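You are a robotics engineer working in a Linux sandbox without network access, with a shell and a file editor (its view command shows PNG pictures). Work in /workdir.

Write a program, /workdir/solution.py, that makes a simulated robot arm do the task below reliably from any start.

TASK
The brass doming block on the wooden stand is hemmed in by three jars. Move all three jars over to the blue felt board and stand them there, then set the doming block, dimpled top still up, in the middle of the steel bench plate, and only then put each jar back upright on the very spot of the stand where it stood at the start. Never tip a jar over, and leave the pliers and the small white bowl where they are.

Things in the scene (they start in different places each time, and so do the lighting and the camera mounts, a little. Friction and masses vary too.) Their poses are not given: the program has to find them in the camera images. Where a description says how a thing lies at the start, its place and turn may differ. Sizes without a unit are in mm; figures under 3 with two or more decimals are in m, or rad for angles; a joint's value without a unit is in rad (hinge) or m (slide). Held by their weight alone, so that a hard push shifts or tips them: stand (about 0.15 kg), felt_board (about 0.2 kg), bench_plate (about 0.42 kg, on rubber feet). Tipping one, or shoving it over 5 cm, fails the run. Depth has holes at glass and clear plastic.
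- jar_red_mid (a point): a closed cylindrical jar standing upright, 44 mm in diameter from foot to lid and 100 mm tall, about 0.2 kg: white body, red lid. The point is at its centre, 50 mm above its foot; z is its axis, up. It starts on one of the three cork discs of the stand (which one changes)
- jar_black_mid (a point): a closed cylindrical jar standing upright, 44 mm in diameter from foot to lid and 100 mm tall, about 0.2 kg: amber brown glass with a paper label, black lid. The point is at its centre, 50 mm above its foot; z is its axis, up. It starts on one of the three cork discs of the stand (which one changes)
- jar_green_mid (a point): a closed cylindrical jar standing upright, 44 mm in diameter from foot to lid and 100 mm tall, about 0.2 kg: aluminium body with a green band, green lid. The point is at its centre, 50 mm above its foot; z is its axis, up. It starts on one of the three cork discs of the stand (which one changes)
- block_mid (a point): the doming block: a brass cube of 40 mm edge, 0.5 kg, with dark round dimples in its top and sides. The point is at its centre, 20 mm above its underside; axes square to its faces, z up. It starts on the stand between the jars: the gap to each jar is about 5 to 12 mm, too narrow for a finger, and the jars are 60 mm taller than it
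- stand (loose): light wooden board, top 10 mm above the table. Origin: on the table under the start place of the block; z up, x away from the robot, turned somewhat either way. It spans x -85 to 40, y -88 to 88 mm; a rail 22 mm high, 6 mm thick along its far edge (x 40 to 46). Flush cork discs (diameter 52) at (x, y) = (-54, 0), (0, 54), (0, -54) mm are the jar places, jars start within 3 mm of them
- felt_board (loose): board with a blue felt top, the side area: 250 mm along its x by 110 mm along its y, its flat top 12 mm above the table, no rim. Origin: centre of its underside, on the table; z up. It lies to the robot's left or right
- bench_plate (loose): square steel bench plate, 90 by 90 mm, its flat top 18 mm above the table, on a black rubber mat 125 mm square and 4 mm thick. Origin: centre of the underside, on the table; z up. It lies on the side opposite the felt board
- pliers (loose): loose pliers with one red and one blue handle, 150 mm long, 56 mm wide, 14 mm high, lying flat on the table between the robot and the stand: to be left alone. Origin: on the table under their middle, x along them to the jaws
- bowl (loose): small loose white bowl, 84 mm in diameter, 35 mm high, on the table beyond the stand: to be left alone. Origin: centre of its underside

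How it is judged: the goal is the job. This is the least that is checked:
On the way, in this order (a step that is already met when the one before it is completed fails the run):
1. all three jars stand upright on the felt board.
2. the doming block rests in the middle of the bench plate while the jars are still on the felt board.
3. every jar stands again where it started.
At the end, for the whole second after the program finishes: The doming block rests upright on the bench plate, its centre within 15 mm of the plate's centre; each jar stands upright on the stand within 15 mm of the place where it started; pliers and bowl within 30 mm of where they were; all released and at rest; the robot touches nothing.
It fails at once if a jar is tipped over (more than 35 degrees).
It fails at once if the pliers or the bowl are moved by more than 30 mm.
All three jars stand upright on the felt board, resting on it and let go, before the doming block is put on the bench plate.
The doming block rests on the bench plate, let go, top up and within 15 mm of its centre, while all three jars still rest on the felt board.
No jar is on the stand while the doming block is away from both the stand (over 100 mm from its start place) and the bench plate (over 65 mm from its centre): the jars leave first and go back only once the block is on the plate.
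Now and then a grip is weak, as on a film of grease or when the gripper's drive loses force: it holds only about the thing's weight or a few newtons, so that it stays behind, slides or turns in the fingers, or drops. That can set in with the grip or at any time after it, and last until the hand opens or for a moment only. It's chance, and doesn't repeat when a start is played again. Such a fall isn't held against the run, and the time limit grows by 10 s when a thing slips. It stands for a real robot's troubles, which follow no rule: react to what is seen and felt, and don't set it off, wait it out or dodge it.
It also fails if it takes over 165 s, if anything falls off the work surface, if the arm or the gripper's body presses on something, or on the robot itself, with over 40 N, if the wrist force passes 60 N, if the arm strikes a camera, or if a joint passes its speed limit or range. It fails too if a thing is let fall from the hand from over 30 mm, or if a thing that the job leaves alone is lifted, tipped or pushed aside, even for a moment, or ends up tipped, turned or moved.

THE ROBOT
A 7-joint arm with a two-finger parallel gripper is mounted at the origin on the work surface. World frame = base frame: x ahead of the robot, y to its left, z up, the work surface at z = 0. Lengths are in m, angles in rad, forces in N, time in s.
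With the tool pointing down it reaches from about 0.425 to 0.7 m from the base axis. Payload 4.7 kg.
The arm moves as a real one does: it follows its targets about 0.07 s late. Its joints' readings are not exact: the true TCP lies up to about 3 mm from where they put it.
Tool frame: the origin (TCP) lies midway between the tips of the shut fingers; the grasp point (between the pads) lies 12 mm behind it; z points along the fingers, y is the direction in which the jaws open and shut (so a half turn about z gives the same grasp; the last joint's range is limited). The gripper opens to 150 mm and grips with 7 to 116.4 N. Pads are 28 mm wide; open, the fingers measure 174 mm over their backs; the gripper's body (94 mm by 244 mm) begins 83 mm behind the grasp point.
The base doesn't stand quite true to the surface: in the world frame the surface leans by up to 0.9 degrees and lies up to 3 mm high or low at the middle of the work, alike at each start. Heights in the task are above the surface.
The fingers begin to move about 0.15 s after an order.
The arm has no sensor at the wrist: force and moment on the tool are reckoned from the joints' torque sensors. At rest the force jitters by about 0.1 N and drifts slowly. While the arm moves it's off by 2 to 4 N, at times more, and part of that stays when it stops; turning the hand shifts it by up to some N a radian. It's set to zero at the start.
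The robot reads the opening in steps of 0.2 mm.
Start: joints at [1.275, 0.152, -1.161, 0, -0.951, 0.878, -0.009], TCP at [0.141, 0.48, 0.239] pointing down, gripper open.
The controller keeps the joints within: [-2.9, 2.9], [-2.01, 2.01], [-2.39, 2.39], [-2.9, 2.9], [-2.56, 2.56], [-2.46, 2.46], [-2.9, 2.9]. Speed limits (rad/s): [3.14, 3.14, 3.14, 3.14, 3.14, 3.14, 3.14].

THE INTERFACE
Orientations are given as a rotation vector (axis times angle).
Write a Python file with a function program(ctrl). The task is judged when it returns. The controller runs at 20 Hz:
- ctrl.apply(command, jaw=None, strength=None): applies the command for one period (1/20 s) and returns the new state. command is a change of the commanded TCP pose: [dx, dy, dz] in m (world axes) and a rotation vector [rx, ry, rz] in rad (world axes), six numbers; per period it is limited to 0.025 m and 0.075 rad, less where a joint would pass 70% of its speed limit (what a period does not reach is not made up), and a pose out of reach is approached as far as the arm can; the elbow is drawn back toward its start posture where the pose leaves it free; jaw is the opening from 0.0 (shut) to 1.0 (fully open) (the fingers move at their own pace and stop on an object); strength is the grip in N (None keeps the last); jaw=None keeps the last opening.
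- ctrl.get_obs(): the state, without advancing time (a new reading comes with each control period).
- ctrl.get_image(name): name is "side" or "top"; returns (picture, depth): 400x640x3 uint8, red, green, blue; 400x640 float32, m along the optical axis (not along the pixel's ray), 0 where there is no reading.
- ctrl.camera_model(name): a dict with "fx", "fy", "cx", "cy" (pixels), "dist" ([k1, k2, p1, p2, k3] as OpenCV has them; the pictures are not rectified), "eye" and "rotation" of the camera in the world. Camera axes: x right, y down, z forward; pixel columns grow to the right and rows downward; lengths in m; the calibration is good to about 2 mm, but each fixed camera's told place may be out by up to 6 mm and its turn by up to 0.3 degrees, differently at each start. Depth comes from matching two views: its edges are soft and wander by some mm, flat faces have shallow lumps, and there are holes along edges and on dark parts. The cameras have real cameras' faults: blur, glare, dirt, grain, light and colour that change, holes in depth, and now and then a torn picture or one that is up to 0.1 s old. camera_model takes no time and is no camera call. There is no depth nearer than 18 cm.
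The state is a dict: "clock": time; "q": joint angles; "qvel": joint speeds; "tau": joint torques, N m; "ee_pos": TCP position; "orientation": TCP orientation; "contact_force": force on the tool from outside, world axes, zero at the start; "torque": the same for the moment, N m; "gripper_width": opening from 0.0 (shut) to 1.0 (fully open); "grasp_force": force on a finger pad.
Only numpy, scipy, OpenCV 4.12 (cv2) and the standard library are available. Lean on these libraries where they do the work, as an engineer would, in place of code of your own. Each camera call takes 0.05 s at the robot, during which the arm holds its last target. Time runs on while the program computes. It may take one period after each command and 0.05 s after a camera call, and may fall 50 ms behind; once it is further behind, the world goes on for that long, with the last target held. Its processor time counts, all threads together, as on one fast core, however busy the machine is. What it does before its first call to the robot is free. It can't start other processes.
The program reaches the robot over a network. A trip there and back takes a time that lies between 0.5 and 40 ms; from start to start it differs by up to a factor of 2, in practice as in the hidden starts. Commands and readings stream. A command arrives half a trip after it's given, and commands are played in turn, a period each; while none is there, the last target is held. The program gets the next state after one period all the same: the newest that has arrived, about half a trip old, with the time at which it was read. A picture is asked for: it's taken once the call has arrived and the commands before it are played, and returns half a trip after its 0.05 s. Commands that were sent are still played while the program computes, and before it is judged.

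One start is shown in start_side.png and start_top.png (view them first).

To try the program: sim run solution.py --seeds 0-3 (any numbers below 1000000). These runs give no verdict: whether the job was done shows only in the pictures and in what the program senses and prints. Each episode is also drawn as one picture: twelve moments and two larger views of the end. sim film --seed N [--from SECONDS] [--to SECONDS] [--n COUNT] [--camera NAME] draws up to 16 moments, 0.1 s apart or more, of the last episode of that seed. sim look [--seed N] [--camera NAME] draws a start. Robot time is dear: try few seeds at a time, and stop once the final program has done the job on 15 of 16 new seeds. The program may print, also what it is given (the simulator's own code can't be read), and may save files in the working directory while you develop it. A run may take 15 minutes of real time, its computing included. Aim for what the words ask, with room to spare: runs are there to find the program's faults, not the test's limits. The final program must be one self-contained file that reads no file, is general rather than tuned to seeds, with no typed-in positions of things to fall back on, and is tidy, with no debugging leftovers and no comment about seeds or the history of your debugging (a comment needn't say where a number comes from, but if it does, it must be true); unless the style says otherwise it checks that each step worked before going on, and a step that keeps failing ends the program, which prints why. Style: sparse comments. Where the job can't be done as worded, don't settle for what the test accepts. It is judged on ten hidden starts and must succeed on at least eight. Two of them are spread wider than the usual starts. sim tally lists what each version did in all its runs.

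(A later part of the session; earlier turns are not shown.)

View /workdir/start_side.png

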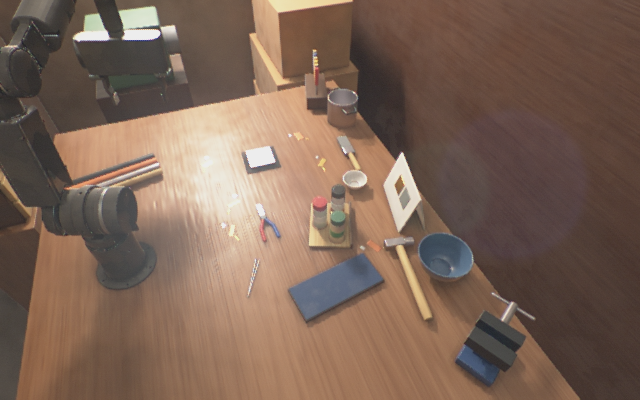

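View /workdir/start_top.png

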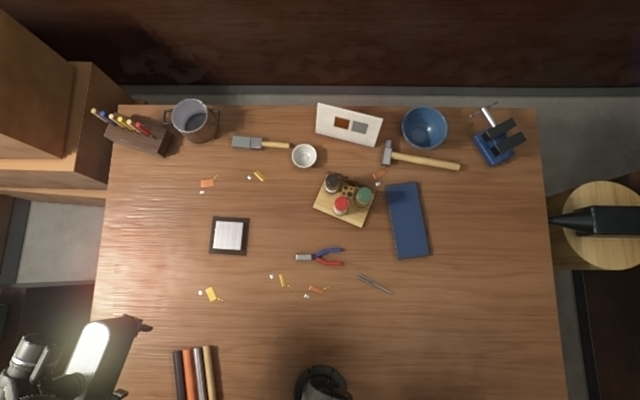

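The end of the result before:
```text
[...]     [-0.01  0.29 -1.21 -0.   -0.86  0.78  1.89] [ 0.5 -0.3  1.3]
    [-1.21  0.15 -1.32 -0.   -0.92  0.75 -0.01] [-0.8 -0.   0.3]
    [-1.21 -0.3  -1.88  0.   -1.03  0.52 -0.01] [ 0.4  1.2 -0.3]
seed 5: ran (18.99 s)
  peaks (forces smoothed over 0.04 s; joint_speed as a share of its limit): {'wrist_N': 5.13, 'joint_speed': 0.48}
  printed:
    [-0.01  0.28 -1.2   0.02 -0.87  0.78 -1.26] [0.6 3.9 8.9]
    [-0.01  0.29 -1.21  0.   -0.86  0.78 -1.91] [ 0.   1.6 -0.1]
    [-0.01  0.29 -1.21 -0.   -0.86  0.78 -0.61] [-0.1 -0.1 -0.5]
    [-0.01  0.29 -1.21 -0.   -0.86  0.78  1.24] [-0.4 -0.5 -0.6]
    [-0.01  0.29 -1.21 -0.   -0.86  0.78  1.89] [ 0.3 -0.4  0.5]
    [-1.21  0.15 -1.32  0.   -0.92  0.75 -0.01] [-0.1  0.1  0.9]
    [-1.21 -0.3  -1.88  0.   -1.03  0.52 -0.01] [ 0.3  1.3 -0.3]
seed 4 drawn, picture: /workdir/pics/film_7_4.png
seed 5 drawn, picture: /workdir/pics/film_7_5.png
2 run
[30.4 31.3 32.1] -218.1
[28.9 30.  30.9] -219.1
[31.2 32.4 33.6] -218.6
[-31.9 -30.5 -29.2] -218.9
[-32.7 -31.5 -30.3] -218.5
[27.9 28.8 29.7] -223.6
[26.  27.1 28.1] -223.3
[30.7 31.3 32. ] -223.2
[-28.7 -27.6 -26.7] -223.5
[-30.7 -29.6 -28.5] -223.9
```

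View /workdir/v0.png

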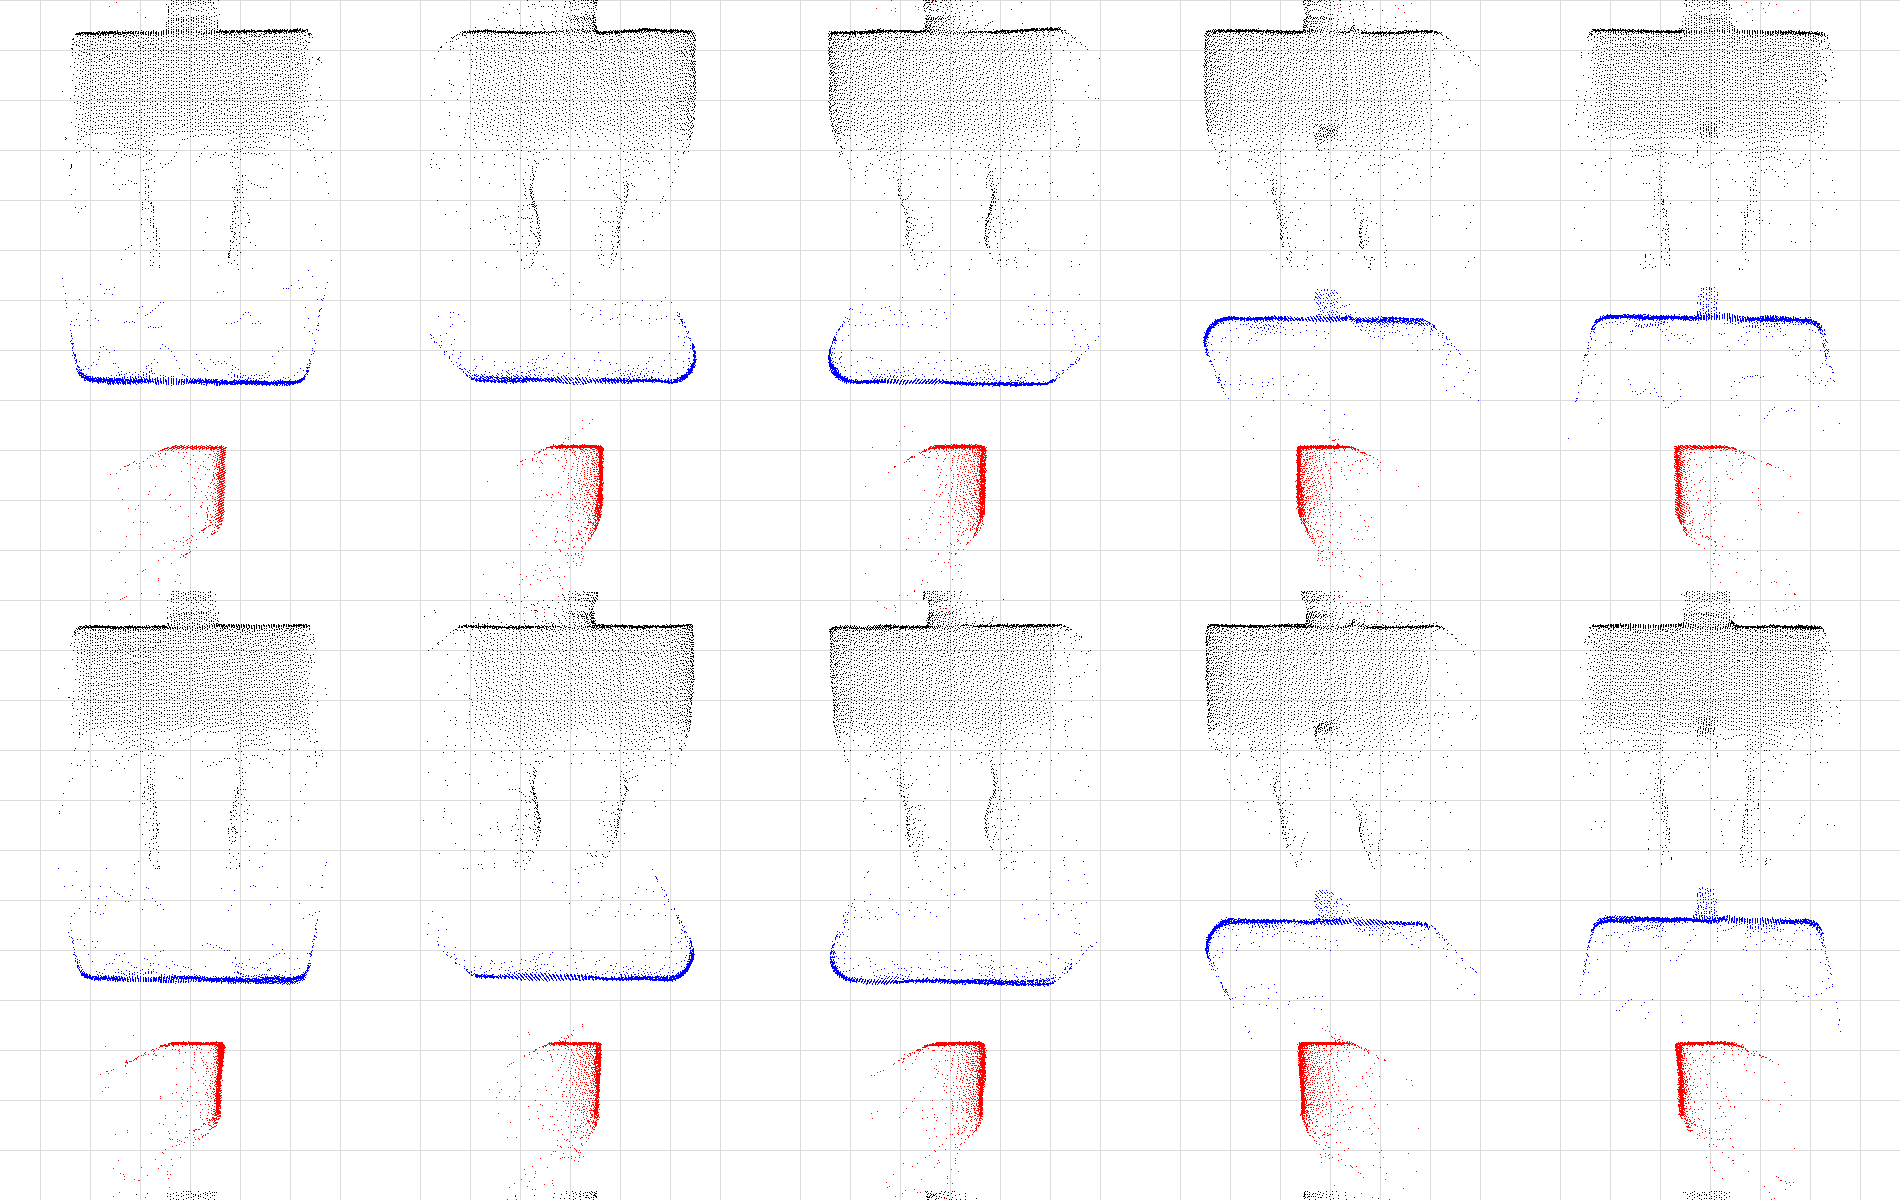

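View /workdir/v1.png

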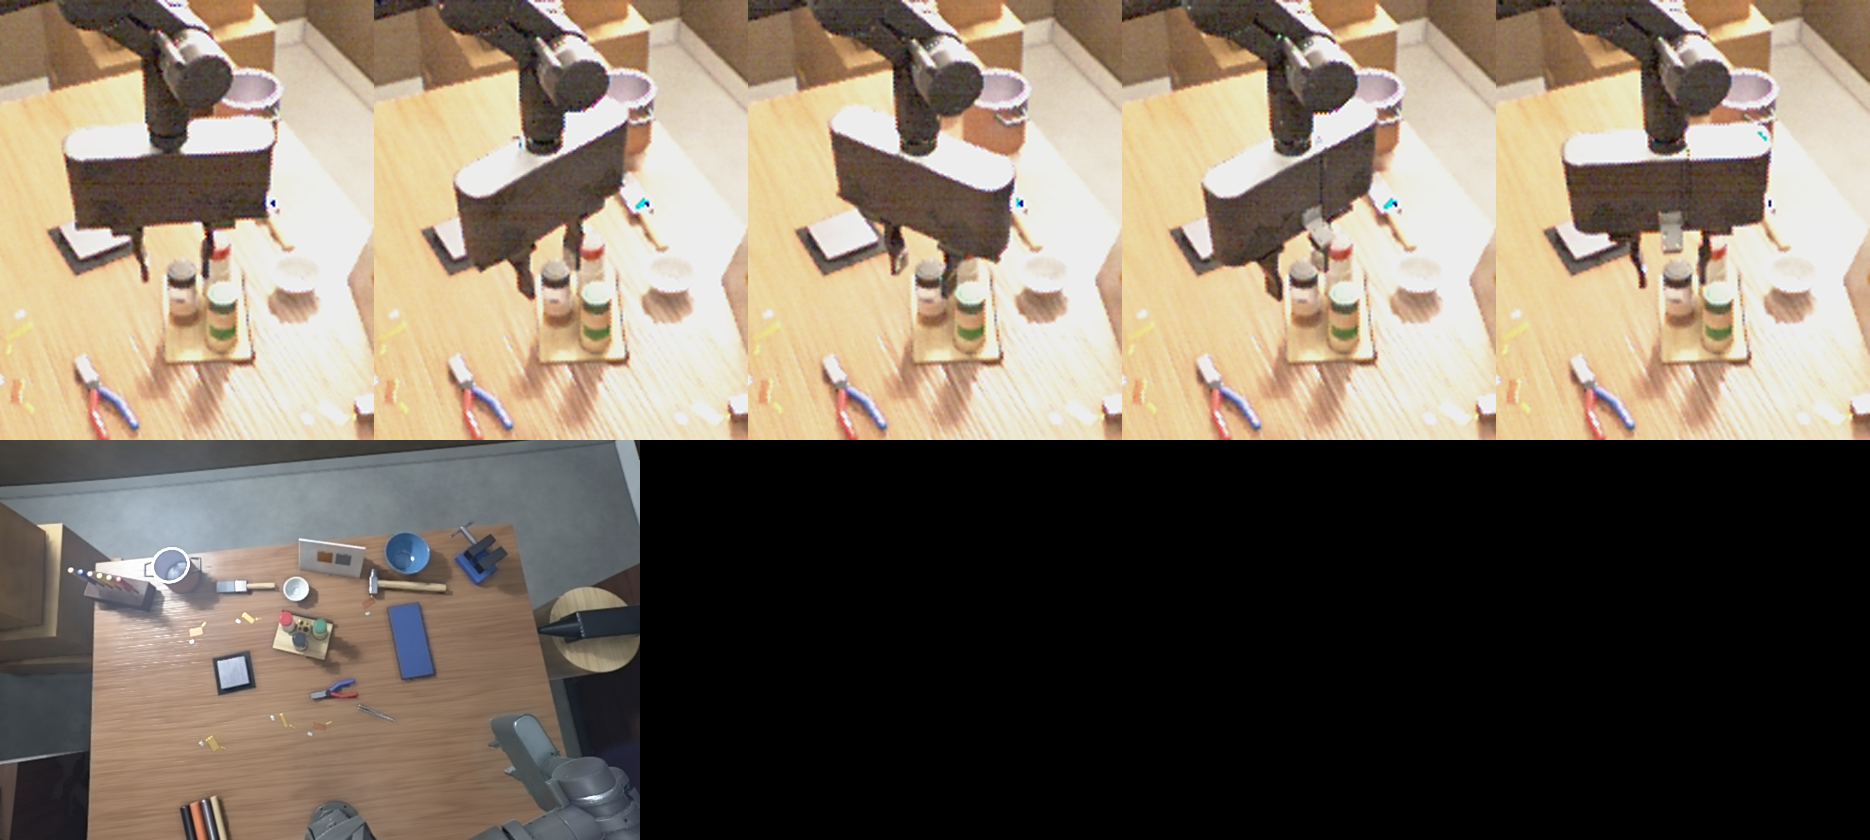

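```bash
cd /workdir; cat > solution.py <<'E'
"""Clear three jars onto the felt, set the doming block on the bench plate, put the jars back.

Places are kept as the top camera sees them, heights are above the work surface.
Job.to_robot turns them into arm coordinates.
"""
from dataclasses import dataclass
from itertools import permutations

import cv2
import numpy as np
from scipy import ndimage, optimize, sparse
from scipy.sparse.csgraph import dijkstra
from scipy.spatial import cKDTree
from scipy.spatial.transform import Rotation

DT = 0.05
JAW_SPAN = 0.150
JAR_RADIUS, JAR_HEIGHT, BLOCK_EDGE = 0.022, 0.100, 0.040
STAND_TOP, RAIL_TOP, FELT_TOP, PLATE_TOP = 0.010, 0.022, 0.012, 0.018
FELT_SIZE, PLATE_SIZE = (0.250, 0.110), (0.090, 0.090)
JAR_PLACES = np.array([[0.0, 0.054], [-0.054, 0.0], [0.0, -0.054]])
BODY_HALF, BODY_CORNER, BODY_BACK = np.array([0.031, 0.122]), 0.025, 0.220
BODY_START = 0.083

WORK_LOW, WORK_HIGH = np.array([0.20, -0.60]), np.array([0.88, 0.60])
REACH = (0.35, 0.74)
TRAVEL_HEIGHT = 0.150
JAW_MARGIN = 0.013
# Things are held by their top and carried with more room below than that: one that slides is
# never dragged, it leaves the fingers after a short way and the opening shows it.
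GRIP_DEPTH, CARRY_GAP = 0.021, 0.026
MAX_TRIES = 5


class Failure(Exception):
    pass


class LostGrip(Exception):
    pass


def turn(angle):
    return np.array([[np.cos(angle), -np.sin(angle)], [np.sin(angle), np.cos(angle)]])


def azimuth(xy):
    return np.arctan2(xy[1], xy[0])


def wrap(angle, period):
    return (angle + period / 2) % period - period / 2


def box_distance(points, half):
    excess = np.abs(points) - half
    return np.linalg.norm(np.maximum(excess, 0), axis=-1) + np.minimum(excess.max(axis=-1), 0)


def capped(wall, above):
    """Signed distance to a prism, from the distances to its wall and to its top."""
    return np.hypot(np.maximum(wall, 0), np.maximum(above, 0)) + np.minimum(np.maximum(wall, above), 0)


def grid(low, high, step):
    axes = [np.arange(a, b + step / 2, step) for a, b in zip(low, high)]
    return np.stack(np.meshgrid(*axes, indexing="ij"), axis=-1)


def at_height(xy, height):
    xy = xy.reshape(-1, 2)
    return np.c_[xy, np.full(len(xy), height)]


@dataclass
class Board:
    xy: np.ndarray
    yaw: float
    size: tuple

    def distance(self, xy):
        return box_distance((xy - self.xy) @ turn(self.yaw), np.array(self.size) / 2)

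    def place(self, local):
        return self.xy + np.asarray(local) @ turn(self.yaw).T

    def points(self, height):
        half = np.array(self.size) / 2
        return at_height(self.place(grid(-half, half, 0.005)), height)


@dataclass(eq=False)
class Thing:
    name: str
    xy: np.ndarray
    top: float
    height: float
    width: float
    radius: float
    grip: float
    yaw: float = None

    def points(self):
        local = grid([-self.radius] * 2, [self.radius] * 2, self.radius / 6)
        if self.yaw is not None:
            return Board(self.xy, self.yaw, (self.width,) * 2).points(self.top)
        return at_height(self.xy + local[np.linalg.norm(local, axis=-1) <= self.radius + 1e-6], self.top)


@dataclass
class Goal:
    thing: Thing
    xy: np.ndarray
    floor: float
    tolerance: float
    where: str
    yaw: float = None

    def miss(self):
        return np.linalg.norm(self.thing.xy - self.xy)

    def met(self, slack=0.0):
        standing = abs(self.thing.top - self.thing.height - self.floor) < 0.006
        return standing and self.miss() < self.tolerance + slack


class Camera:
    def __init__(self, ctrl, name):
        model = ctrl.camera_model(name)
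        self.ctrl, self.name, self.focal = ctrl, name, model["fx"]
        self.matrix = np.array([[model["fx"], 0, model["cx"]], [0, model["fy"], model["cy"]], [0, 0, 1]])
        self.dist = np.asarray(model["dist"], float)
        self.eye = np.asarray(model["eye"], float)
        self.rotation = Rotation.from_rotvec(model["rotation"]).as_matrix()
        pixels = np.stack(np.meshgrid(np.arange(640.0), np.arange(400.0)), axis=-1)
        flat = cv2.undistortPoints(pixels.reshape(-1, 1, 2), self.matrix, self.dist).reshape(400, 640, 2)
        self.rays = np.dstack([flat, np.ones((400, 640))]) @ self.rotation.T
        self.plane = None

    def cloud(self, frames):
        """World point of each pixel from the median depth of some frames, NaN in the holes."""
        depth = np.stack([self.ctrl.get_image(self.name)[1] for _ in range(frames)], axis=-1)
        count = (depth > 0).sum(axis=-1, keepdims=True)
        depth = np.sort(np.where(depth > 0, depth, np.nan), axis=-1)
        middle = np.take_along_axis(depth, np.maximum(count - 1, 0) // 2, -1)
        middle = (middle + np.take_along_axis(depth, count // 2, -1)) / 2
        return self.eye + self.rays * middle

    def fit_surface(self, cloud):
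        points = cloud[::3, ::3].reshape(-1, 3)
        points = points[in_work_area(points) & (np.abs(points[:, 2]) < 0.03)]
        if len(points) < 500:
            raise Failure(f"the {self.name} camera does not see the work surface")
        terms, near = at_height(points[:, :2], 1.0), np.ones(len(points), bool)
        for band in (0.010, 0.006, 0.004, 0.004, 0.004):
            self.plane = np.linalg.lstsq(terms[near], points[near, 2], rcond=None)[0]
            near = np.abs(terms @ self.plane - points[:, 2]) < band

    def surface(self, xy):
        return xy @ self.plane[:2] + self.plane[2]

    def look(self, frames):
        """Like cloud, with heights above the work surface for z."""
        cloud = self.cloud(frames)
        if self.plane is None:
            self.fit_surface(cloud)
        cloud[..., 2] -= self.surface(cloud[..., :2])
        return cloud

    def cast(self, mask, height):
        """Where the rays of the masked pixels pass the given height."""
        rays = self.rays[mask]
        length = (self.eye[2] - self.surface(self.eye[:2]) - height) / (rays[:, :2] @ self.plane[:2] - rays[:, 2])
        return self.eye[:2] + rays[:, :2] * length[:, None]

    def sample(self, image, xy, height):
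        """The image's values at a grid of places at the given height."""
        local = (np.dstack([xy, self.surface(xy) + height]) - self.eye) @ self.rotation
        pixels = cv2.projectPoints(local.reshape(-1, 3), np.zeros(3), np.zeros(3), self.matrix, self.dist)[0]
        return cv2.remap(image.astype(np.float32), pixels.reshape(xy.shape).astype(np.float32), None, cv2.INTER_LINEAR)


def in_work_area(points):
    return np.all((points[..., :2] > WORK_LOW) & (points[..., :2] < WORK_HIGH), axis=-1)


def find_lids(camera, view):
    """Centre and height of every level, jar-sized disc at the height of a standing jar."""
    height = np.nan_to_num(view[..., 2])
    labels, _ = ndimage.label(ndimage.binary_opening((height > 0.086) & in_work_area(view)))
    lids = []
    for index, window in enumerate(ndimage.find_objects(labels), 1):
        values = height[window][labels[window] == index]
        top = np.median(values[values > np.percentile(values, 80) - 0.008])
        if not (50 < len(values) < 450 and 0.092 < top < 0.126):
            continue
        mask = np.zeros(height.shape, bool)
        mask[window] = ndimage.binary_fill_holes((labels[window] == index) & (height[window] > top - 0.014))
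        xy = camera.cast(mask, top - 0.010)
        diameters = 4 * np.sqrt(np.linalg.eigvalsh(np.cov(xy.T)))
        if diameters[0] > 0.028 and diameters[1] < 0.058:
            lids.append((xy.mean(axis=0), top))
    return lids


def find_stand(lids):
    """The three lids that match the jar places (left, near, right), and the stand's origin and turn."""
    best = (0.008, None)
    places = JAR_PLACES - JAR_PLACES.mean(axis=0)
    for trio in permutations(lids, 3):
        seen = np.array([xy for xy, _ in trio])
        spread = places.T @ (seen - seen.mean(axis=0))
        yaw = np.arctan2(spread[0, 1] - spread[1, 0], np.trace(spread))
        origin = seen.mean(axis=0) - turn(yaw) @ JAR_PLACES.mean(axis=0)
        error = np.linalg.norm(origin + JAR_PLACES @ turn(yaw).T - seen, axis=1).mean()
        if error < best[0]:
            best = (error, (trio, origin, yaw))
    if best[1] is None:
        raise Failure("the three jars were not found on the stand")
    return best[1]


def slab_profile(xy, board, top, rim):
    return rim + (top - rim) * np.clip(0.5 - board.distance(xy) / 0.008, 0, 1)


def refine_slab(points, board, top, rim):
    """Fit a rectangle's place and turn to the heights about it; also gives the mean misfit."""
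    points = points[board.distance(points[:, :2]) < 0.014]
    height = np.clip(points[:, 2], rim - 0.005, top + 0.005)

    def misfit(pose):
        return slab_profile(points[:, :2], Board(pose[:2], pose[2], board.size), top, rim) - height

    fit = optimize.least_squares(misfit, [*board.xy, board.yaw], x_scale=[0.01, 0.01, 0.2],
                                 loss="soft_l1", f_scale=0.003, max_nfev=25)
    return Board(fit.x[:2], fit.x[2], board.size), np.abs(fit.fun).mean()


def find_board(camera, view, name, size, top, rim):
    step = 0.005
    xy = grid(WORK_LOW, WORK_HIGH, step)
    height = np.clip(camera.sample(np.nan_to_num(view[..., 2]), xy, top), -0.005, top + 0.012)
    reach = np.hypot(*size) / 2 + 0.012
    local = grid([-reach] * 2, [reach] * 2, step)
    best = (np.inf, None)
    for yaw in np.arange(0, np.pi / 2 if size[0] == size[1] else np.pi, np.radians(7.5)):
        model = Board(np.zeros(2), yaw, size)
        template = slab_profile(local, model, top, rim).astype(np.float32)
        mask = (model.distance(local) < 0.015).astype(np.float32)
        score = cv2.matchTemplate(height, template, cv2.TM_SQDIFF, mask=mask) / mask.sum()
        cell = np.unravel_index(score.argmin(), score.shape)
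        if score[cell] < best[0]:
            best = (score[cell], Board(xy[cell] + reach, yaw, size))
    board, misfit = refine_slab(np.dstack([xy, height]).reshape(-1, 3), best[1], top, rim)
    if misfit > 0.0035:
        raise Failure(f"the {name} was not found")
    return board


def find_blocks(camera, view, free):
    """Centre, height and turn of every level, block-sized square among the free pixels."""
    height = np.nan_to_num(view[..., 2])
    mask = ndimage.binary_opening(free & (height > 0.032) & (height < 0.068), np.ones((4, 4)))
    labels, count = ndimage.label(mask)
    blocks = []
    for index in range(1, count + 1):
        part = labels == index
        if not 60 < part.sum() < 330:
            continue
        top = np.percentile(height[part], 60)
        centre = camera.cast(part, top - 0.008).mean(axis=0)
        xy = grid(centre - 0.045, centre + 0.045, 0.002)
        points = np.dstack([xy, camera.sample(height, xy, top - 0.008)]).reshape(-1, 3)
        points = points[points[:, 2] < top + 0.012]
        points[:, 2] = np.clip(points[:, 2], top - 0.028, top)
        fits = [refine_slab(points, Board(centre, yaw, (BLOCK_EDGE + 0.002,) * 2), top, top - 0.028)
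                for yaw in (0.0, 0.52, 1.05)]
        board, misfit = min(fits, key=lambda fit: fit[1])
        if misfit < 0.005:
            blocks.append((board.xy, top, board.yaw))
    return blocks


def jar_shift(view, jars):
    """How far another camera's view of the jars lies from their known places."""
    centres = np.array([jar.xy for jar in jars])
    points = view[(view[..., 2] > 0.070) & (view[..., 2] < 0.125)]
    points = points[cKDTree(centres).query(points[:, :2])[0] < 0.048]
    if len(points) < 150:
        raise Failure("the side camera does not see the jars")

    def misfit(shift):
        wall = cKDTree(centres + shift[:2]).query(points[:, :2])[0] - JAR_RADIUS
        return capped(wall, points[:, 2] - STAND_TOP - JAR_HEIGHT - shift[2])

    guess = points[points[:, 2] > 0.100, :2].mean(axis=0) - centres.mean(axis=0)
    return optimize.least_squares(misfit, [*guess, 0.0], x_scale=0.01, loss="cauchy", f_scale=0.0015).x[:2]


def hand_shift(shots):
    """How far a camera's view of the gripper's body lies from where the joints put it."""
    parts = []
    for cloud, position, rotation in shots:
        local = (cloud.reshape(-1, 3) - position) @ rotation
        near = (box_distance(local[:, :2], BODY_HALF) < 0.022) & (np.abs(local[:, 1]) > 0.05)
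        near &= (local[:, 2] < -0.135) & (local[:, 2] > -BODY_BACK - 0.02)
        if near.sum() < 200:
            raise Failure("the side camera does not see the gripper")
        parts.append((local[near], rotation))

    def misfit(shift):
        local = np.vstack([points - shift @ rotation for points, rotation in parts])
        return capped(box_distance(local[:, :2], BODY_HALF - BODY_CORNER) - BODY_CORNER, -local[:, 2] - BODY_BACK)

    return optimize.least_squares(misfit, np.zeros(3), x_scale=0.01, loss="cauchy", f_scale=0.002).x


def plan_route(start, goal, radius, obstacles):
    """A smooth level route that keeps off tall things, and off flat ones where it can."""
    step = 0.005
    xy = grid(WORK_LOW, WORK_HIGH, step)
    shape = xy.shape[:2]

    def cell(points):
        index = np.round((points[..., :2] - WORK_LOW) / step).astype(int)
        return np.ravel_multi_index(index.T, shape, mode="clip")

    def clearance(points):
        free = np.ones(shape, bool)
        free.flat[cell(points)] = False
        return ndimage.distance_transform_edt(free) * step - radius

    tall = clearance(obstacles[obstacles[:, 2] > 0.017])
    reach = np.linalg.norm(xy, axis=-1)
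    cost = 1 + 30 * np.maximum(1 - tall / 0.030, 0) ** 2 + 500 * (tall < 0)
    cost += 4 * np.clip(1 - clearance(obstacles) / 0.020, 0, 1)
    cost += 2000 * np.maximum(np.maximum(REACH[0] - reach, reach - REACH[1]), 0)

    nodes = np.arange(cost.size).reshape(shape)
    tails, heads, weights = [], [], []
    for i, j in ((0, 1), (1, 0), (1, 1), (1, -1), (1, 2), (1, -2), (2, 1), (2, -1)):
        a, b = nodes[:-2, 2:-2].ravel(), nodes[:-2, 2:-2].ravel() + i * shape[1] + j
        tails.append(a)
        heads.append(b)
        weights.append(np.hypot(i, j) * (cost.flat[a] + cost.flat[b]))
    graph = sparse.csr_matrix((np.hstack(weights), (np.hstack(tails), np.hstack(heads))), (cost.size,) * 2)
    _, previous = dijkstra(graph, directed=False, indices=cell(goal), return_predecessors=True)
    chain = [cell(start)]
    while previous[chain[-1]] >= 0:
        chain.append(previous[chain[-1]])
    route = np.vstack([start, xy.reshape(-1, 2)[chain[1:-1]], goal])
    route = np.pad(route, ((8, 8), (0, 0)), mode="reflect", reflect_type="odd")
    return ndimage.gaussian_filter1d(route, 2.0, axis=0)[8:-8]


def choose_yaw(xy, tip, width, yaws, obstacles):
    """The hand's turn that leaves fingers and body most room, near the wrist's middle if it can."""
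    obstacles = obstacles[np.linalg.norm(obstacles[:, :2] - xy, axis=1) < 0.2]
    by_fingers = obstacles[obstacles[:, 2] > tip - 0.012, :2] - xy
    by_body = obstacles[obstacles[:, 2] > tip + BODY_START - 0.012, :2] - xy
    fingers = np.array([0.014, width / 2 + JAW_MARGIN + 0.012])
    options = []
    for yaw in azimuth(xy) + wrap(np.asarray(yaws) - azimuth(xy), np.pi):
        room = min(box_distance(by_fingers @ turn(yaw), fingers).min(initial=0.022),
                   box_distance(by_body @ turn(yaw), np.array([0.047, 0.122])).min(initial=0.022))
        options.append((room - 0.004 * abs(yaw - azimuth(xy)), room, yaw))
    _, room, yaw = max(options)
    if room < 0.002:
        raise Failure("there is no room for the fingers")
    return yaw


class Arm:
    """Moves the downward-pointing tool; a pose is x, y, z and the turn about the vertical."""

    def __init__(self, ctrl):
        self.ctrl = ctrl
        self.obs = ctrl.get_obs()
        across = self.rotation()[:, 1]
        self.pose = np.r_[self.obs["ee_pos"], np.arctan2(-across[0], across[1])]
        self.jaw = self.strength = self.held_width = None

    def rotation(self):
        return Rotation.from_rotvec(self.obs["orientation"]).as_matrix()

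    def width(self):
        return self.obs["gripper_width"] * JAW_SPAN

    def send(self, command):
        self.obs = self.ctrl.apply(command, jaw=self.jaw, strength=self.strength)
        if np.linalg.norm(self.obs["contact_force"]) > 40:
            raise Failure("the hand ran into something")

    def step(self, pose):
        change, self.pose = pose - self.pose, np.array(pose)
        self.send(np.r_[change[:3], 0, 0, change[3]])
        if self.held_width and self.width() < self.held_width - 0.004:
            self.held_width = None
            for share in (0.6, 0.3):
                self.step(self.pose + share * change * [1, 1, 0, 1])
            raise LostGrip("it slipped out of the fingers")

    def wait(self, periods):
        for _ in range(periods):
            self.step(self.pose)

    def follow(self, poses, speed, acceleration=1.0):
        poses = np.vstack([self.pose, poses])
        along = np.r_[0, np.cumsum(np.linalg.norm(np.diff(poses, axis=0) * [1, 1, 1, 0.3], axis=1))]
        duration = max(np.pi / 2 * along[-1] / speed, np.pi * np.sqrt(along[-1] / 2 / acceleration), DT)
        phase = np.linspace(0, np.pi, int(np.ceil(duration / DT)) + 1)[1:]
        for distance in along[-1] * (1 - np.cos(phase)) / 2:
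            self.step(np.array([np.interp(distance, along, axis) for axis in poses.T]))

    def to_level(self, z, speed, acceleration=1.0):
        self.follow(np.r_[self.pose[:2], z, self.pose[3]], speed, acceleration)

    def swing(self, position, yaw):
        """Travel in an arc about the base."""
        radius, angle, z, yaws = np.linspace([np.hypot(*self.pose[:2]), azimuth(self.pose), *self.pose[2:]],
                                             [np.hypot(*position[:2]), azimuth(position), position[2], yaw], 30).T
        self.follow(np.c_[radius * np.cos(angle), radius * np.sin(angle), z, yaws][1:], 0.42, 1.2)

    def settle(self):
        """Wait for the arm, and trim what is left between the measured and the wanted pose."""
        self.wait(5)
        wanted = Rotation.from_euler("yz", [np.pi, self.pose[3]])
        for _ in range(3):
            shift = self.pose[:3] - self.obs["ee_pos"]
            twist = (wanted * Rotation.from_rotvec(self.obs["orientation"]).inv()).as_rotvec()
            if np.linalg.norm(shift) < 0.0012 and np.linalg.norm(twist) < 0.006:
                return
            for _ in range(3):
                self.send(np.r_[shift, twist] * 0.3)
            self.wait(5)
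        if np.linalg.norm(self.pose[:3] - self.obs["ee_pos"]) > 0.006:
            raise Failure("the arm cannot reach its target")

    def open(self, width):
        self.held_width, self.jaw = None, width / JAW_SPAN
        for _ in range(30):
            self.wait(1)
            if abs(self.width() - width) < 0.003:
                return
        raise Failure("the gripper does not open")

    def grip(self, width, strength):
        self.jaw, self.strength = 0.0, strength
        self.wait(6)
        for _ in range(20):
            before = self.width()
            self.wait(2)
            if abs(self.width() - before) < 0.0003 and self.width() < width + 0.015:
                break
        if abs(self.width() - width) > 0.005:
            raise LostGrip(f"the fingers stopped at {self.width() * 1000:.0f} mm")
        self.held_width = self.width()

    def touch_down(self, lowest):
        """Lower slowly until the load is felt to rest; False if nothing was felt."""
        forces = [self.obs["contact_force"][2]]
        while self.pose[2] > lowest:
            self.step(self.pose - [0, 0, 0.0008, 0])
            forces.append(self.obs["contact_force"][2])
            if forces[-1] > np.median(forces) + 6:
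                self.step(np.r_[self.pose[:2], self.obs["ee_pos"][2], self.pose[3]])
                return True
        return False


class Job:
    def __init__(self, ctrl):
        self.top, self.side = Camera(ctrl, "top"), Camera(ctrl, "side")
        self.arm = Arm(ctrl)
        self.survey()
        self.calibrate()

    def survey(self):
        view = self.top.look(7)
        lids, origin, yaw = find_stand(find_lids(self.top, view))
        self.jars = [Thing(f"{name} jar", xy, top, JAR_HEIGHT, 2 * JAR_RADIUS, JAR_RADIUS, 35.0)
                     for name, (xy, top) in zip(("left", "near", "right"), lids)]
        self.block = Thing("doming block", origin, STAND_TOP + BLOCK_EDGE, BLOCK_EDGE, BLOCK_EDGE,
                           BLOCK_EDGE / np.sqrt(2), 60.0, yaw)
        self.stand = Board(origin + turn(yaw) @ [-0.0195, 0], yaw, (0.131, 0.176))
        self.rail = Board(origin + turn(yaw) @ [0.043, 0], yaw, (0.006, 0.176))
        self.felt = find_board(self.top, view, "felt board", FELT_SIZE, FELT_TOP, 0.0)
        self.plate = find_board(self.top, view, "bench plate", PLATE_SIZE, PLATE_TOP, 0.004)

        height = ndimage.median_filter(np.nan_to_num(view[..., 2]), 3)
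        raised = in_work_area(view) & (height > 0.006)
        for board, margin in ((self.stand, 0.022), (self.felt, 0.010), (self.plate, 0.025)):
            raised[raised] = board.distance(view[raised][:, :2]) > margin
        raised = ndimage.binary_opening(raised, np.ones((2, 2)))
        self.free = in_work_area(view) & ~(raised & (height > 0.020))
        self.clutter = np.c_[view[raised][:, :2], height[raised]]
        self.clutter = self.clutter[(self.clutter[:, 2] < 0.2) & (np.hypot(*self.clutter[:, :2].T) > 0.25)]

    def calibrate(self):
        """The side camera sees both the jars and the hand, which ties the top camera to the arm."""
        jars = jar_shift(self.side.look(5), self.jars)
        spot = self.stand.xy * min(1.0, 0.62 / np.linalg.norm(self.stand.xy))
        facing = azimuth(spot - self.side.eye[:2])
        self.arm.jaw = (2 * JAR_RADIUS + 2 * JAW_MARGIN) / JAW_SPAN
        shots = []
        for yaw in (facing + 0.6, facing - 0.6):
            self.arm.swing(np.r_[spot, TRAVEL_HEIGHT + 0.01], yaw)
            self.arm.settle()
            cloud = self.side.cloud(3)
            self.arm.wait(1)
            shots.append((cloud, self.arm.obs["ee_pos"], self.arm.rotation()))
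        hand = hand_shift(shots)
        if np.linalg.norm(hand) > 0.025 or np.linalg.norm(jars) > 0.035:
            raise Failure("the cameras and the arm disagree")
        self.offset = jars - hand[:2]
        self.slope = (self.top.plane[:2] + self.side.plane[:2]) / 2
        self.level = self.side.surface(spot) - hand[2] - spot @ self.slope

    def to_robot(self, xy, height):
        xy = xy + self.offset
        return np.concatenate([xy, (xy @ self.slope + self.level + height)[..., None]], axis=-1)

    def obstacles(self, moved):
        parts = [self.clutter, self.rail.points(RAIL_TOP)]
        if moved is not self.block:
            parts.append(self.plate.points(PLATE_TOP))
        return np.vstack(parts + [thing.points() for thing in self.jars + [self.block] if thing is not moved])

    def step_aside(self):
        """Swing the arm out of the top camera's view of the things and boards on its side."""
        side = np.sign(self.arm.pose[1])
        if abs(azimuth(self.arm.pose) - azimuth(self.stand.xy)) < 0.2:
            side = np.sign(self.felt.xy[1] - self.plate.xy[1])
        outermost = max(side * azimuth(thing.xy) for thing in self.jars + [self.block])
        outermost = max(outermost, side * azimuth(self.arm.pose), 0.2)
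        angle = side * min(outermost + 0.55, 1.45)
        self.arm.swing(self.to_robot(turn(angle) @ [0.5, 0], TRAVEL_HEIGHT + 0.02), angle)
        self.arm.wait(3)

    def observe(self, moved):
        """Find all things again. Only the one that was handled may have gone far."""
        self.step_aside()
        for frames in (3, 5, 7):
            view = self.top.look(frames)
            missing = self.track_jars(view, moved) or self.track_block(view, moved)
            if not missing:
                return
        raise Failure(f"the {missing.name} is not seen standing upright")

    def track_jars(self, view, moved):
        lids = [lid for lid in find_lids(self.top, view)
                if self.top.sample(self.free, lid[0].reshape(1, 1, 2), lid[1])[0, 0] > 0.5]
        for jar in sorted(self.jars, key=lambda jar: jar is moved):
            gaps = [np.linalg.norm(xy - jar.xy) for xy, _ in lids]
            if not gaps or (jar is not moved and min(gaps) > 0.03):
                return jar
            jar.xy, jar.top = lids.pop(int(np.argmin(gaps)))
        return None

    def track_block(self, view, moved):
        block = self.block
        if any(np.linalg.norm(jar.xy - block.xy) < 0.07 for jar in self.jars) and moved is not block:
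            return None
        free = self.free.copy()
        for jar in self.jars:
            free &= np.linalg.norm(view[..., :2] - jar.xy, axis=-1) > JAR_RADIUS + 0.010
        found = find_blocks(self.top, view, free)
        if not found:
            return block
        block.xy, block.top, block.yaw = min(found, key=lambda pose: np.linalg.norm(pose[0] - block.xy))
        return None

    def transfer(self, goal):
        arm, thing = self.arm, goal.thing
        obstacles = self.obstacles(thing)
        opening = thing.width + 2 * JAW_MARGIN
        hold = thing.height - GRIP_DEPTH
        pick, drop = thing.top - GRIP_DEPTH, goal.floor + hold
        carry = max(pick, drop, FELT_TOP + hold) + CARRY_GAP

        def yaws(square_to):
            return np.arange(0, np.pi, np.pi / 24) if square_to is None else square_to + np.array([0, np.pi / 2])

        pick_yaw = choose_yaw(thing.xy, pick, thing.width, yaws(thing.yaw), obstacles)
        drop_yaw = choose_yaw(goal.xy, drop, thing.width, yaws(goal.yaw), obstacles)
        route = self.to_robot(plan_route(thing.xy, goal.xy, thing.radius, obstacles), carry)

        arm.jaw = opening / JAW_SPAN
        arm.swing(self.to_robot(thing.xy, TRAVEL_HEIGHT), pick_yaw)
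        arm.to_level(self.to_robot(thing.xy, thing.top + 0.012)[2], 0.25)
        arm.settle()
        try:
            arm.to_level(self.to_robot(thing.xy, pick)[2], 0.08, 0.5)
            arm.wait(2)
            arm.grip(thing.width, thing.grip)
            arm.to_level(route[0, 2], 0.08, 0.4)
            arm.wait(2)
            arm.follow(np.c_[route, np.linspace(pick_yaw, drop_yaw, len(route))][1:], 0.20, 0.4)
            arm.settle()
            if not arm.touch_down(self.to_robot(goal.xy, drop - 0.007)[2]):
                print(f"{thing.name}: no touch felt on the {goal.where}")
        except LostGrip as reason:
            print(f"{thing.name}: {reason} at {arm.obs['clock']:.1f} s")
            if arm.width() < thing.width - 0.004:
                arm.to_level(arm.pose[2] + 0.012, 0.1)
        arm.open(opening)
        thing.xy = arm.pose[:2] - self.offset
        arm.to_level(self.to_robot(thing.xy, TRAVEL_HEIGHT)[2], 0.25)

    def achieve(self, goals, kept=()):
        """Work through the goals in order until they, and those to be kept, are seen to be met."""
        tries = {goal.thing: 0 for goal in goals}
        while True:
            for goal in kept:
                if not goal.met(0.005):
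                    raise Failure(f"the {goal.thing.name} has left its place on the {goal.where}")
            goal = next((goal for goal in goals if not goal.met(0.004 * (tries[goal.thing] > 1))), None)
            if goal is None:
                return
            if tries[goal.thing] == MAX_TRIES:
                raise Failure(f"the {goal.thing.name} could not be set on the {goal.where}")
            tries[goal.thing] += 1
            self.transfer(goal)
            self.observe(goal.thing)
            print(f"{self.arm.obs['clock']:5.1f} s  {goal.thing.name}: "
                  f"{goal.miss() * 1000:.1f} mm from its place on the {goal.where}")

    def run(self):
        jars = self.jars if np.sign(self.felt.xy[1] - self.plate.xy[1]) > 0 else self.jars[::-1]
        spots = sorted((self.felt.place([x, 0]) for x in (-0.070, 0.0, 0.070)), key=np.linalg.norm)[::-1]
        away = [Goal(jar, spot, FELT_TOP, 0.015, "felt board") for jar, spot in zip(jars, spots)]
        back = [Goal(jar, jar.xy.copy(), STAND_TOP, 0.005, "stand") for jar in jars[::-1]]
        block = [Goal(self.block, self.plate.xy, PLATE_TOP, 0.006, "bench plate", self.plate.yaw)]
        self.achieve(away)
        self.achieve(block, kept=away)
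        self.achieve(back, kept=block)


def program(ctrl):
    try:
        Job(ctrl).run()
        print("Done: the block is on the bench plate and the jars are back in their places.")
    except Failure as reason:
        print(f"Stopped: {reason}.")
E
cat > off.py <<'E'
import pickle,glob,time,numpy as np,solution as S,cv2
np.set_printoptions(precision=1,suppress=True)
class C:
    def __init__(s,d):s.d=d;s.i=0
    def camera_model(s,n):return s.d[n+'_m']
    def get_image(s,n):s.i+=1;return s.d[n][s.i%len(s.d[n])]
ims=[]
for f in sorted(glob.glob('data/[cg]*.pkl')):
    d=pickle.load(open(f,'rb'));c=C(d)
    j=S.Job.__new__(S.Job);t=time.time();j.top,j.side=S.Camera(c,'top'),S.Camera(c,'side');t1=time.time();j.survey();t2=time.time()
    print(f,[x.xy*1000 for x in j.jars],j.felt.xy*1000,j.plate.xy*1000,'shift',S.jar_shift(j.side.look(5),j.jars)*1000,round(t1-t,2),round(t2-t1,2),round(time.time()-t2,2))
    if 'sh' in d:
        sh=[]
        for o,s in d['sh']:
            c.d={'side':s['side']};sh.append((j.side.cloud(3),o['ee_pos'],S.Rotation.from_rotvec(o['orientation']).as_matrix()))
        print([S.hand_shift([x])*1000 for x in sh],S.hand_shift(sh[1:3])*1000,j.side.surface(np.array([.55,0]))*1000);c.d=d
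    im=cv2.resize(d['top'][0][0][...,::-1],None,fx=2,fy=2,interpolation=cv2.INTER_CUBIC)
    def dr(P,col):
        P=P.copy();P[:,2]+=j.top.surface(P[:,:2]);q=cv2.projectPoints((P-j.top.eye)@j.top.rotation,np.zeros(3),np.zeros(3),j.top.matrix,j.top.dist)[0][:,0]*2+.5
        for u,v in q: 
            if 0<=v<800 and 0<=u<1280: im[int(v),int(u)]=col
    dr(j.obstacles(None),(0,0,255));dr(j.felt.points(.012),(0,255,255))
    jars = j.jars if j.felt.xy[1]>0 else j.jars[::-1]
    spots = sorted((j.felt.place([x, 0]) for x in (-0.070, 0.0, 0.070)), key=np.linalg.norm)[::-1]
    for a,b in list(zip(jars,spots))+[(j.block,j.plate.xy)]:
        t=time.time();ob=j.obstacles(a);r=S.plan_route(a.xy,b,a.radius,ob);t=time.time()-t
        y=S.choose_yaw(a.xy,a.top-.021,a.width,np.arange(0,np.pi,np.pi/24),ob)
        cl=S.cKDTree(ob[ob[:,2]>.03,:2]).query(r)[0]-a.radius
        print('   ',round(y,2),(cl[:5]*1000),round(cl.min()*1000,1),round(t,2))
        for e in(0,.001,.002):dr(S.at_height(r+e,.01),(0,255,0))
        a.xy=b
    ims.append(im[200:640,330:970])
cv2.imwrite('v0.png',np.vstack([np.hstack(ims[:3]),np.hstack(ims[3:6])]))
E
python3 off.py
```

View /workdir/v0.png

```text
data/c0_871.pkl [array([483.9, 103.5]), array([435.9,  45. ]), array([497.3,  -2.4])] [469.5 364.2] [ 510.1 -319.1] shift [2.4 4.5] 0.08 0.39 0.06
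    0.26 [11.  17.6 24.1 30.7 37.3] 11.0 0.04
    -0.0 [12.6 17.5 21.8 25.3 27.6] 12.6 0.03
    -0.0 [11.7 15.3 18.6 21.6 23.9] 11.7 0.03
    0.13 [263.8 266.  269.  273.3 278.8] 237.4 0.03
data/c1_867.pkl [array([519.4, 117.3]), array([470.5,  58.4]), array([529.4,   6.6])] [ 446.4 -346.8] [493.7 251. ] shift [-7.3  1.5] 0.07 0.38 0.06
    -0.0 [13.9 19.8 25.6 31.5 37.5] 13.9 0.04
    0.13 [12.  16.5 20.7 24.  26.4] 12.0 0.03
    0.26 [13.3 17.1 20.5 23.3 25. ] 13.3 0.03
    0.13 [301.6 306.5 311.6 316.9 322.3] 287.2 0.03
data/c2_868.pkl [array([643.9,  29.7]), array([615.6, -39.8]), array([681.5, -69.8])] [554.6 246. ] [ 529.3 -223.2] shift [ 7.3 -9.2] 0.06 0.37 0.06
    0.52 [11.6 19.2 27.  35.  43.1] 11.6 0.03
    -0.0 [10.  16.9 22.8 27.3 30.5] 10.0 0.03
    -0.13 [10.7 15.  19.  22.6 25.4] 10.7 0.03
    0.39 [130.6 135.  139.5 144.1 148.7] 130.6 0.03
data/c3_869.pkl [array([583.7,  27.1]), array([511.9,   2.5]), array([532.8, -69.4])] [484.5 403.6] [ 421.8 -400.4] shift [5.  6.6] 0.05 0.38 0.06
    0.0 [12.8 17.  21.3 26.1 31.3] 12.8 0.03
    -0.65 [10.7 17.8 24.1 29.1 32.9] 10.7 0.03
    -0.13 [12.4 18.2 22.8 25.5 27.2] 12.4 0.03
    -0.39 [176.6 181.2 185.8 190.6 195.5] 176.6 0.03
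data/g5389.pkl [array([555.9, 178.7]), array([517.9, 111.9]), array([581.8,  73.5])] [613.9 308.6] [ 458.2 -228.7] shift [-2.7 -3.6] 0.06 0.37 0.06
[array([-6.4,  0.9, -2.1]), array([-3.2, -0.9, -1.2]), array([-2.5,  0.3, -1.4]), array([-3.1, -1.4, -1.4]), array([-6.6,  1.1, -1.7])] [-2.3 -0.4 -1.3] 0.7692953215925256
    0.39 [12.6 19.6 26.6 33.6 40.3] 12.6 0.03
    0.13 [11.3 15.4 19.6 23.7 27.2] 11.3 0.03
    0.13 [11.8 15.7 19.4 22.7 25.3] 11.8 0.03
    0.26 [134.4 139.2 144.4 150.4 157.3] 134.4 0.03
data/g5390.pkl [array([644.7,  87.8]), array([575.3,  52.7]), array([610.4, -14.6])] [ 553.7 -311.1] [509.3 278.6] shift [-1.8  2.5] 0.05 0.3 0.05
[array([-4.6,  3. ,  3.5]), array([-1.3,  2.3,  3.5]), array([-3.5,  2.7,  3.3]), array([-1.8,  2.4,  3.7]), array([-4. ,  2.8,  3.8])] [-2.6  2.1  3.4] 6.414035889783828
    -0.39 [11.7 18.4 25.  31.8 38.7] 11.7 0.03
    0.13 [12.4 17.3 21.6 25.3 27.9] 12.4 0.03
    0.13 [12.4 18.  22.8 26.3 28.1] 12.4 0.03
    -0.26 [188.1 193.4 198.4 203.2 207.9] 188.1 0.03
```

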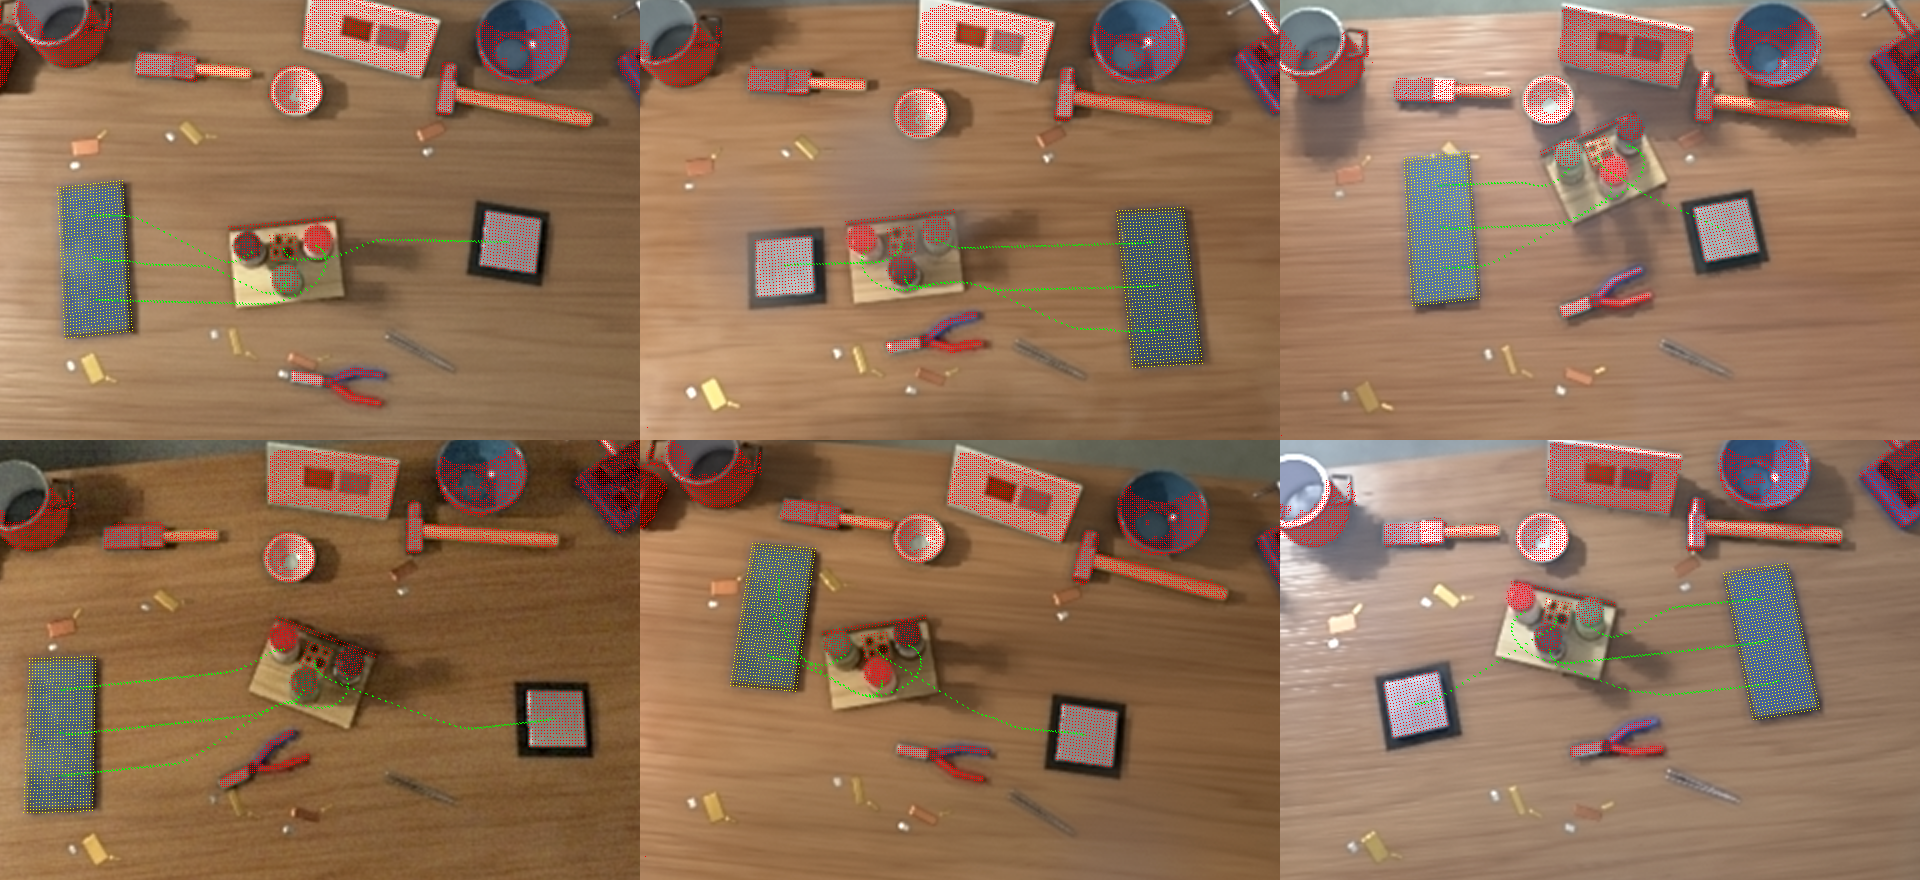

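```bash
cd /workdir; python3 - <<'E'
s=open('solution.py').read()
s=s.replace('''        spots = sorted((self.felt.place([x, 0]) for x in (-0.070, 0.0, 0.070)), key=np.linalg.norm)[::-1]
        away = [Goal(jar, spot, FELT_TOP, 0.015, "felt board") for jar, spot in zip(jars, spots)]''','''        away = [Goal(jar, spot, FELT_TOP, 0.010, "felt board") for jar, spot in zip(jars, self.felt_spots())]''')
s=s.replace('''    def run(self):''','''    def felt_spots(self):
        """Three places in a row along the felt, the farthest first, slid toward easy reach."""
        rows = [self.felt.place([[x + slide, 0] for x in (-0.066, 0.0, 0.066)]) for slide in np.linspace(-0.02, 0.02, 5)]
        row = min(rows, key=lambda row: np.abs(np.linalg.norm(row, axis=1) - np.mean(REACH)).max())
        return sorted(row, key=np.linalg.norm, reverse=True)

    def run(self):''')
open('solution.py','w').write(s)
E
cat > devtail.py <<'E'

import pickle, os
class Log:
    def __init__(s,c): s.c=c; s.rows=[]; s.ims=[]; s.ev=[]
    def apply(s,cmd,jaw=None,strength=None):
        o=s.c.apply(cmd,jaw=jaw,strength=strength); s.rows.append((np.array(cmd),jaw,o)); return o
    def get_obs(s): return s.c.get_obs()
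    def camera_model(s,n): return s.c.camera_model(n)
    def get_image(s,n):
        r=s.c.get_image(n); s.ims.append((len(s.rows),n,r[0],r[1].astype(np.float32))); return r
def program(ctrl):
    L=Log(ctrl)
    try:
        j=Job(L); print('offset',j.offset*1000,'slope',j.slope*1000,'level',1000*j.to_robot(np.array([.55,0]),0)[2],j.arm.obs['clock'])
        tr=j.transfer; ob=j.observe
        def transfer(g):
            L.ev.append((len(L.rows),g.thing.name)); tr(g); j.g=g
        def observe(m):
            ob(m); print('    resid',((m.xy-j.g.xy)*1000).round(1),'top',round(m.top*1000,1),'yaw',m.yaw,'at',j.g.xy.round(2))
        j.transfer=transfer; j.observe=observe
        td=j.arm.touch_down
        def touch(lo):
            a=len(L.rows); r=td(lo); print('    touch',r,round((j.arm.obs['ee_pos'][2]-lo-.007)*1000,1)); L.ev.append((len(L.rows),'touch')); return r
        j.arm.touch_down=touch
        EXTRA(j,L)
        j.run(); print('done')
    except Failure as e: print('Stopped',e)
    finally:
        pickle.dump(dict(rows=L.rows,ims=L.ims,ev=L.ev,top_m=ctrl.camera_model('top'),side_m=ctrl.camera_model('side')),open('data/r%d.pkl'%os.getpid(),'wb')); print('log',os.getpid())
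E
cat > ex1.py <<'E'
def EXTRA(j,L):
    a=j.arm; a.jaw=0
    for xy,h in ((j.plate.xy,PLATE_TOP),(j.felt.xy,FELT_TOP)):
        a.swing(j.to_robot(xy,.15),azimuth(xy)); a.to_level(j.to_robot(xy,h+.014)[2],.2); a.settle()
        a.touch_down(j.to_robot(xy,h-.007)[2]); a.to_level(.15,.25)
    if j.felt.xy[1]>0:
        a.swing(np.r_[turn(.8)@[.70,0],.22],.8);a.settle()
E
cat solution.py devtail.py ex1.py > dev.py; sim run dev.py --seeds 4-5
```

```text
seed 4: ran (43.67 s, 0.15 s of it while the program computed)
  peaks (forces smoothed over 0.04 s; joint_speed as a share of its limit): {'wrist_N': 14.41, 'joint_speed': 0.45}
  printed:
    offset [-0.68669097 -4.01423981] slope [-0.2114504  -4.87909669] level 1.6507294740364116 7.7583
        touch True 3.8
        touch True 3.2
        touch True 1.4
        resid [-2.9  1.5] top 111.9 yaw None at [0.66 0.31]
     33.8 s  left jar: 3.3 mm from its place on the felt board
    Stopped the arm cannot reach its target
    log 9901
seed 5: ran (111.62 s, 0.33 s of it while the program computed)
  peaks (forces smoothed over 0.04 s; joint_speed as a share of its limit): {'wrist_N': 12.6, 'joint_speed': 0.45}
  printed:
    offset [-0.28381143 -0.14659459] slope [ 1.3118422  -4.99061313] level 3.1885748333143322 8.0583
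        touch True 1.8
        touch True 2.5
        touch True 1.7
        resid [-1.6  0.4] top 111.7 yaw None at [ 0.6  -0.31]
     31.0 s  right jar: 1.6 mm from its place on the felt board
        touch True -0.5
        resid [-2.  -0.1] top 111.9 yaw None at [ 0.53 -0.31]
     45.8 s  near jar: 2.0 mm from its place on the felt board
        touch True 0.2
        resid [-2.  -0.5] top 111.7 yaw None at [ 0.47 -0.32]
     62.2 s  left jar: 2.1 mm from its place on the felt board
    doming block: it slipped out of the fingers at 69.3 s
        resid [ 118.4 -243.6] top 49.4 yaw -0.16589297230991945 at [0.51 0.28]
     73.7 s  doming block: 270.8 mm from its place on the bench plate
        touch True 0.5
        resid [ 2.  -2.1] top 58.3 yaw 1.6594265511182889 at [0.51 0.28]
     88.2 s  doming block: 2.9 mm from its place on the bench plate
        touch True -0.5
        resid [ 2.5 -0.9] top 107.9 yaw None at [0.64 0.09]
    106.6 s  left jar: 2.7 mm from its place on the stand
    Stopped the arm cannot reach its target
    log 9903
seed 4 drawn, picture: /workdir/pics/film_9_4.png
seed 5 drawn, picture: /workdir/pics/film_9_5.png
2 run
```

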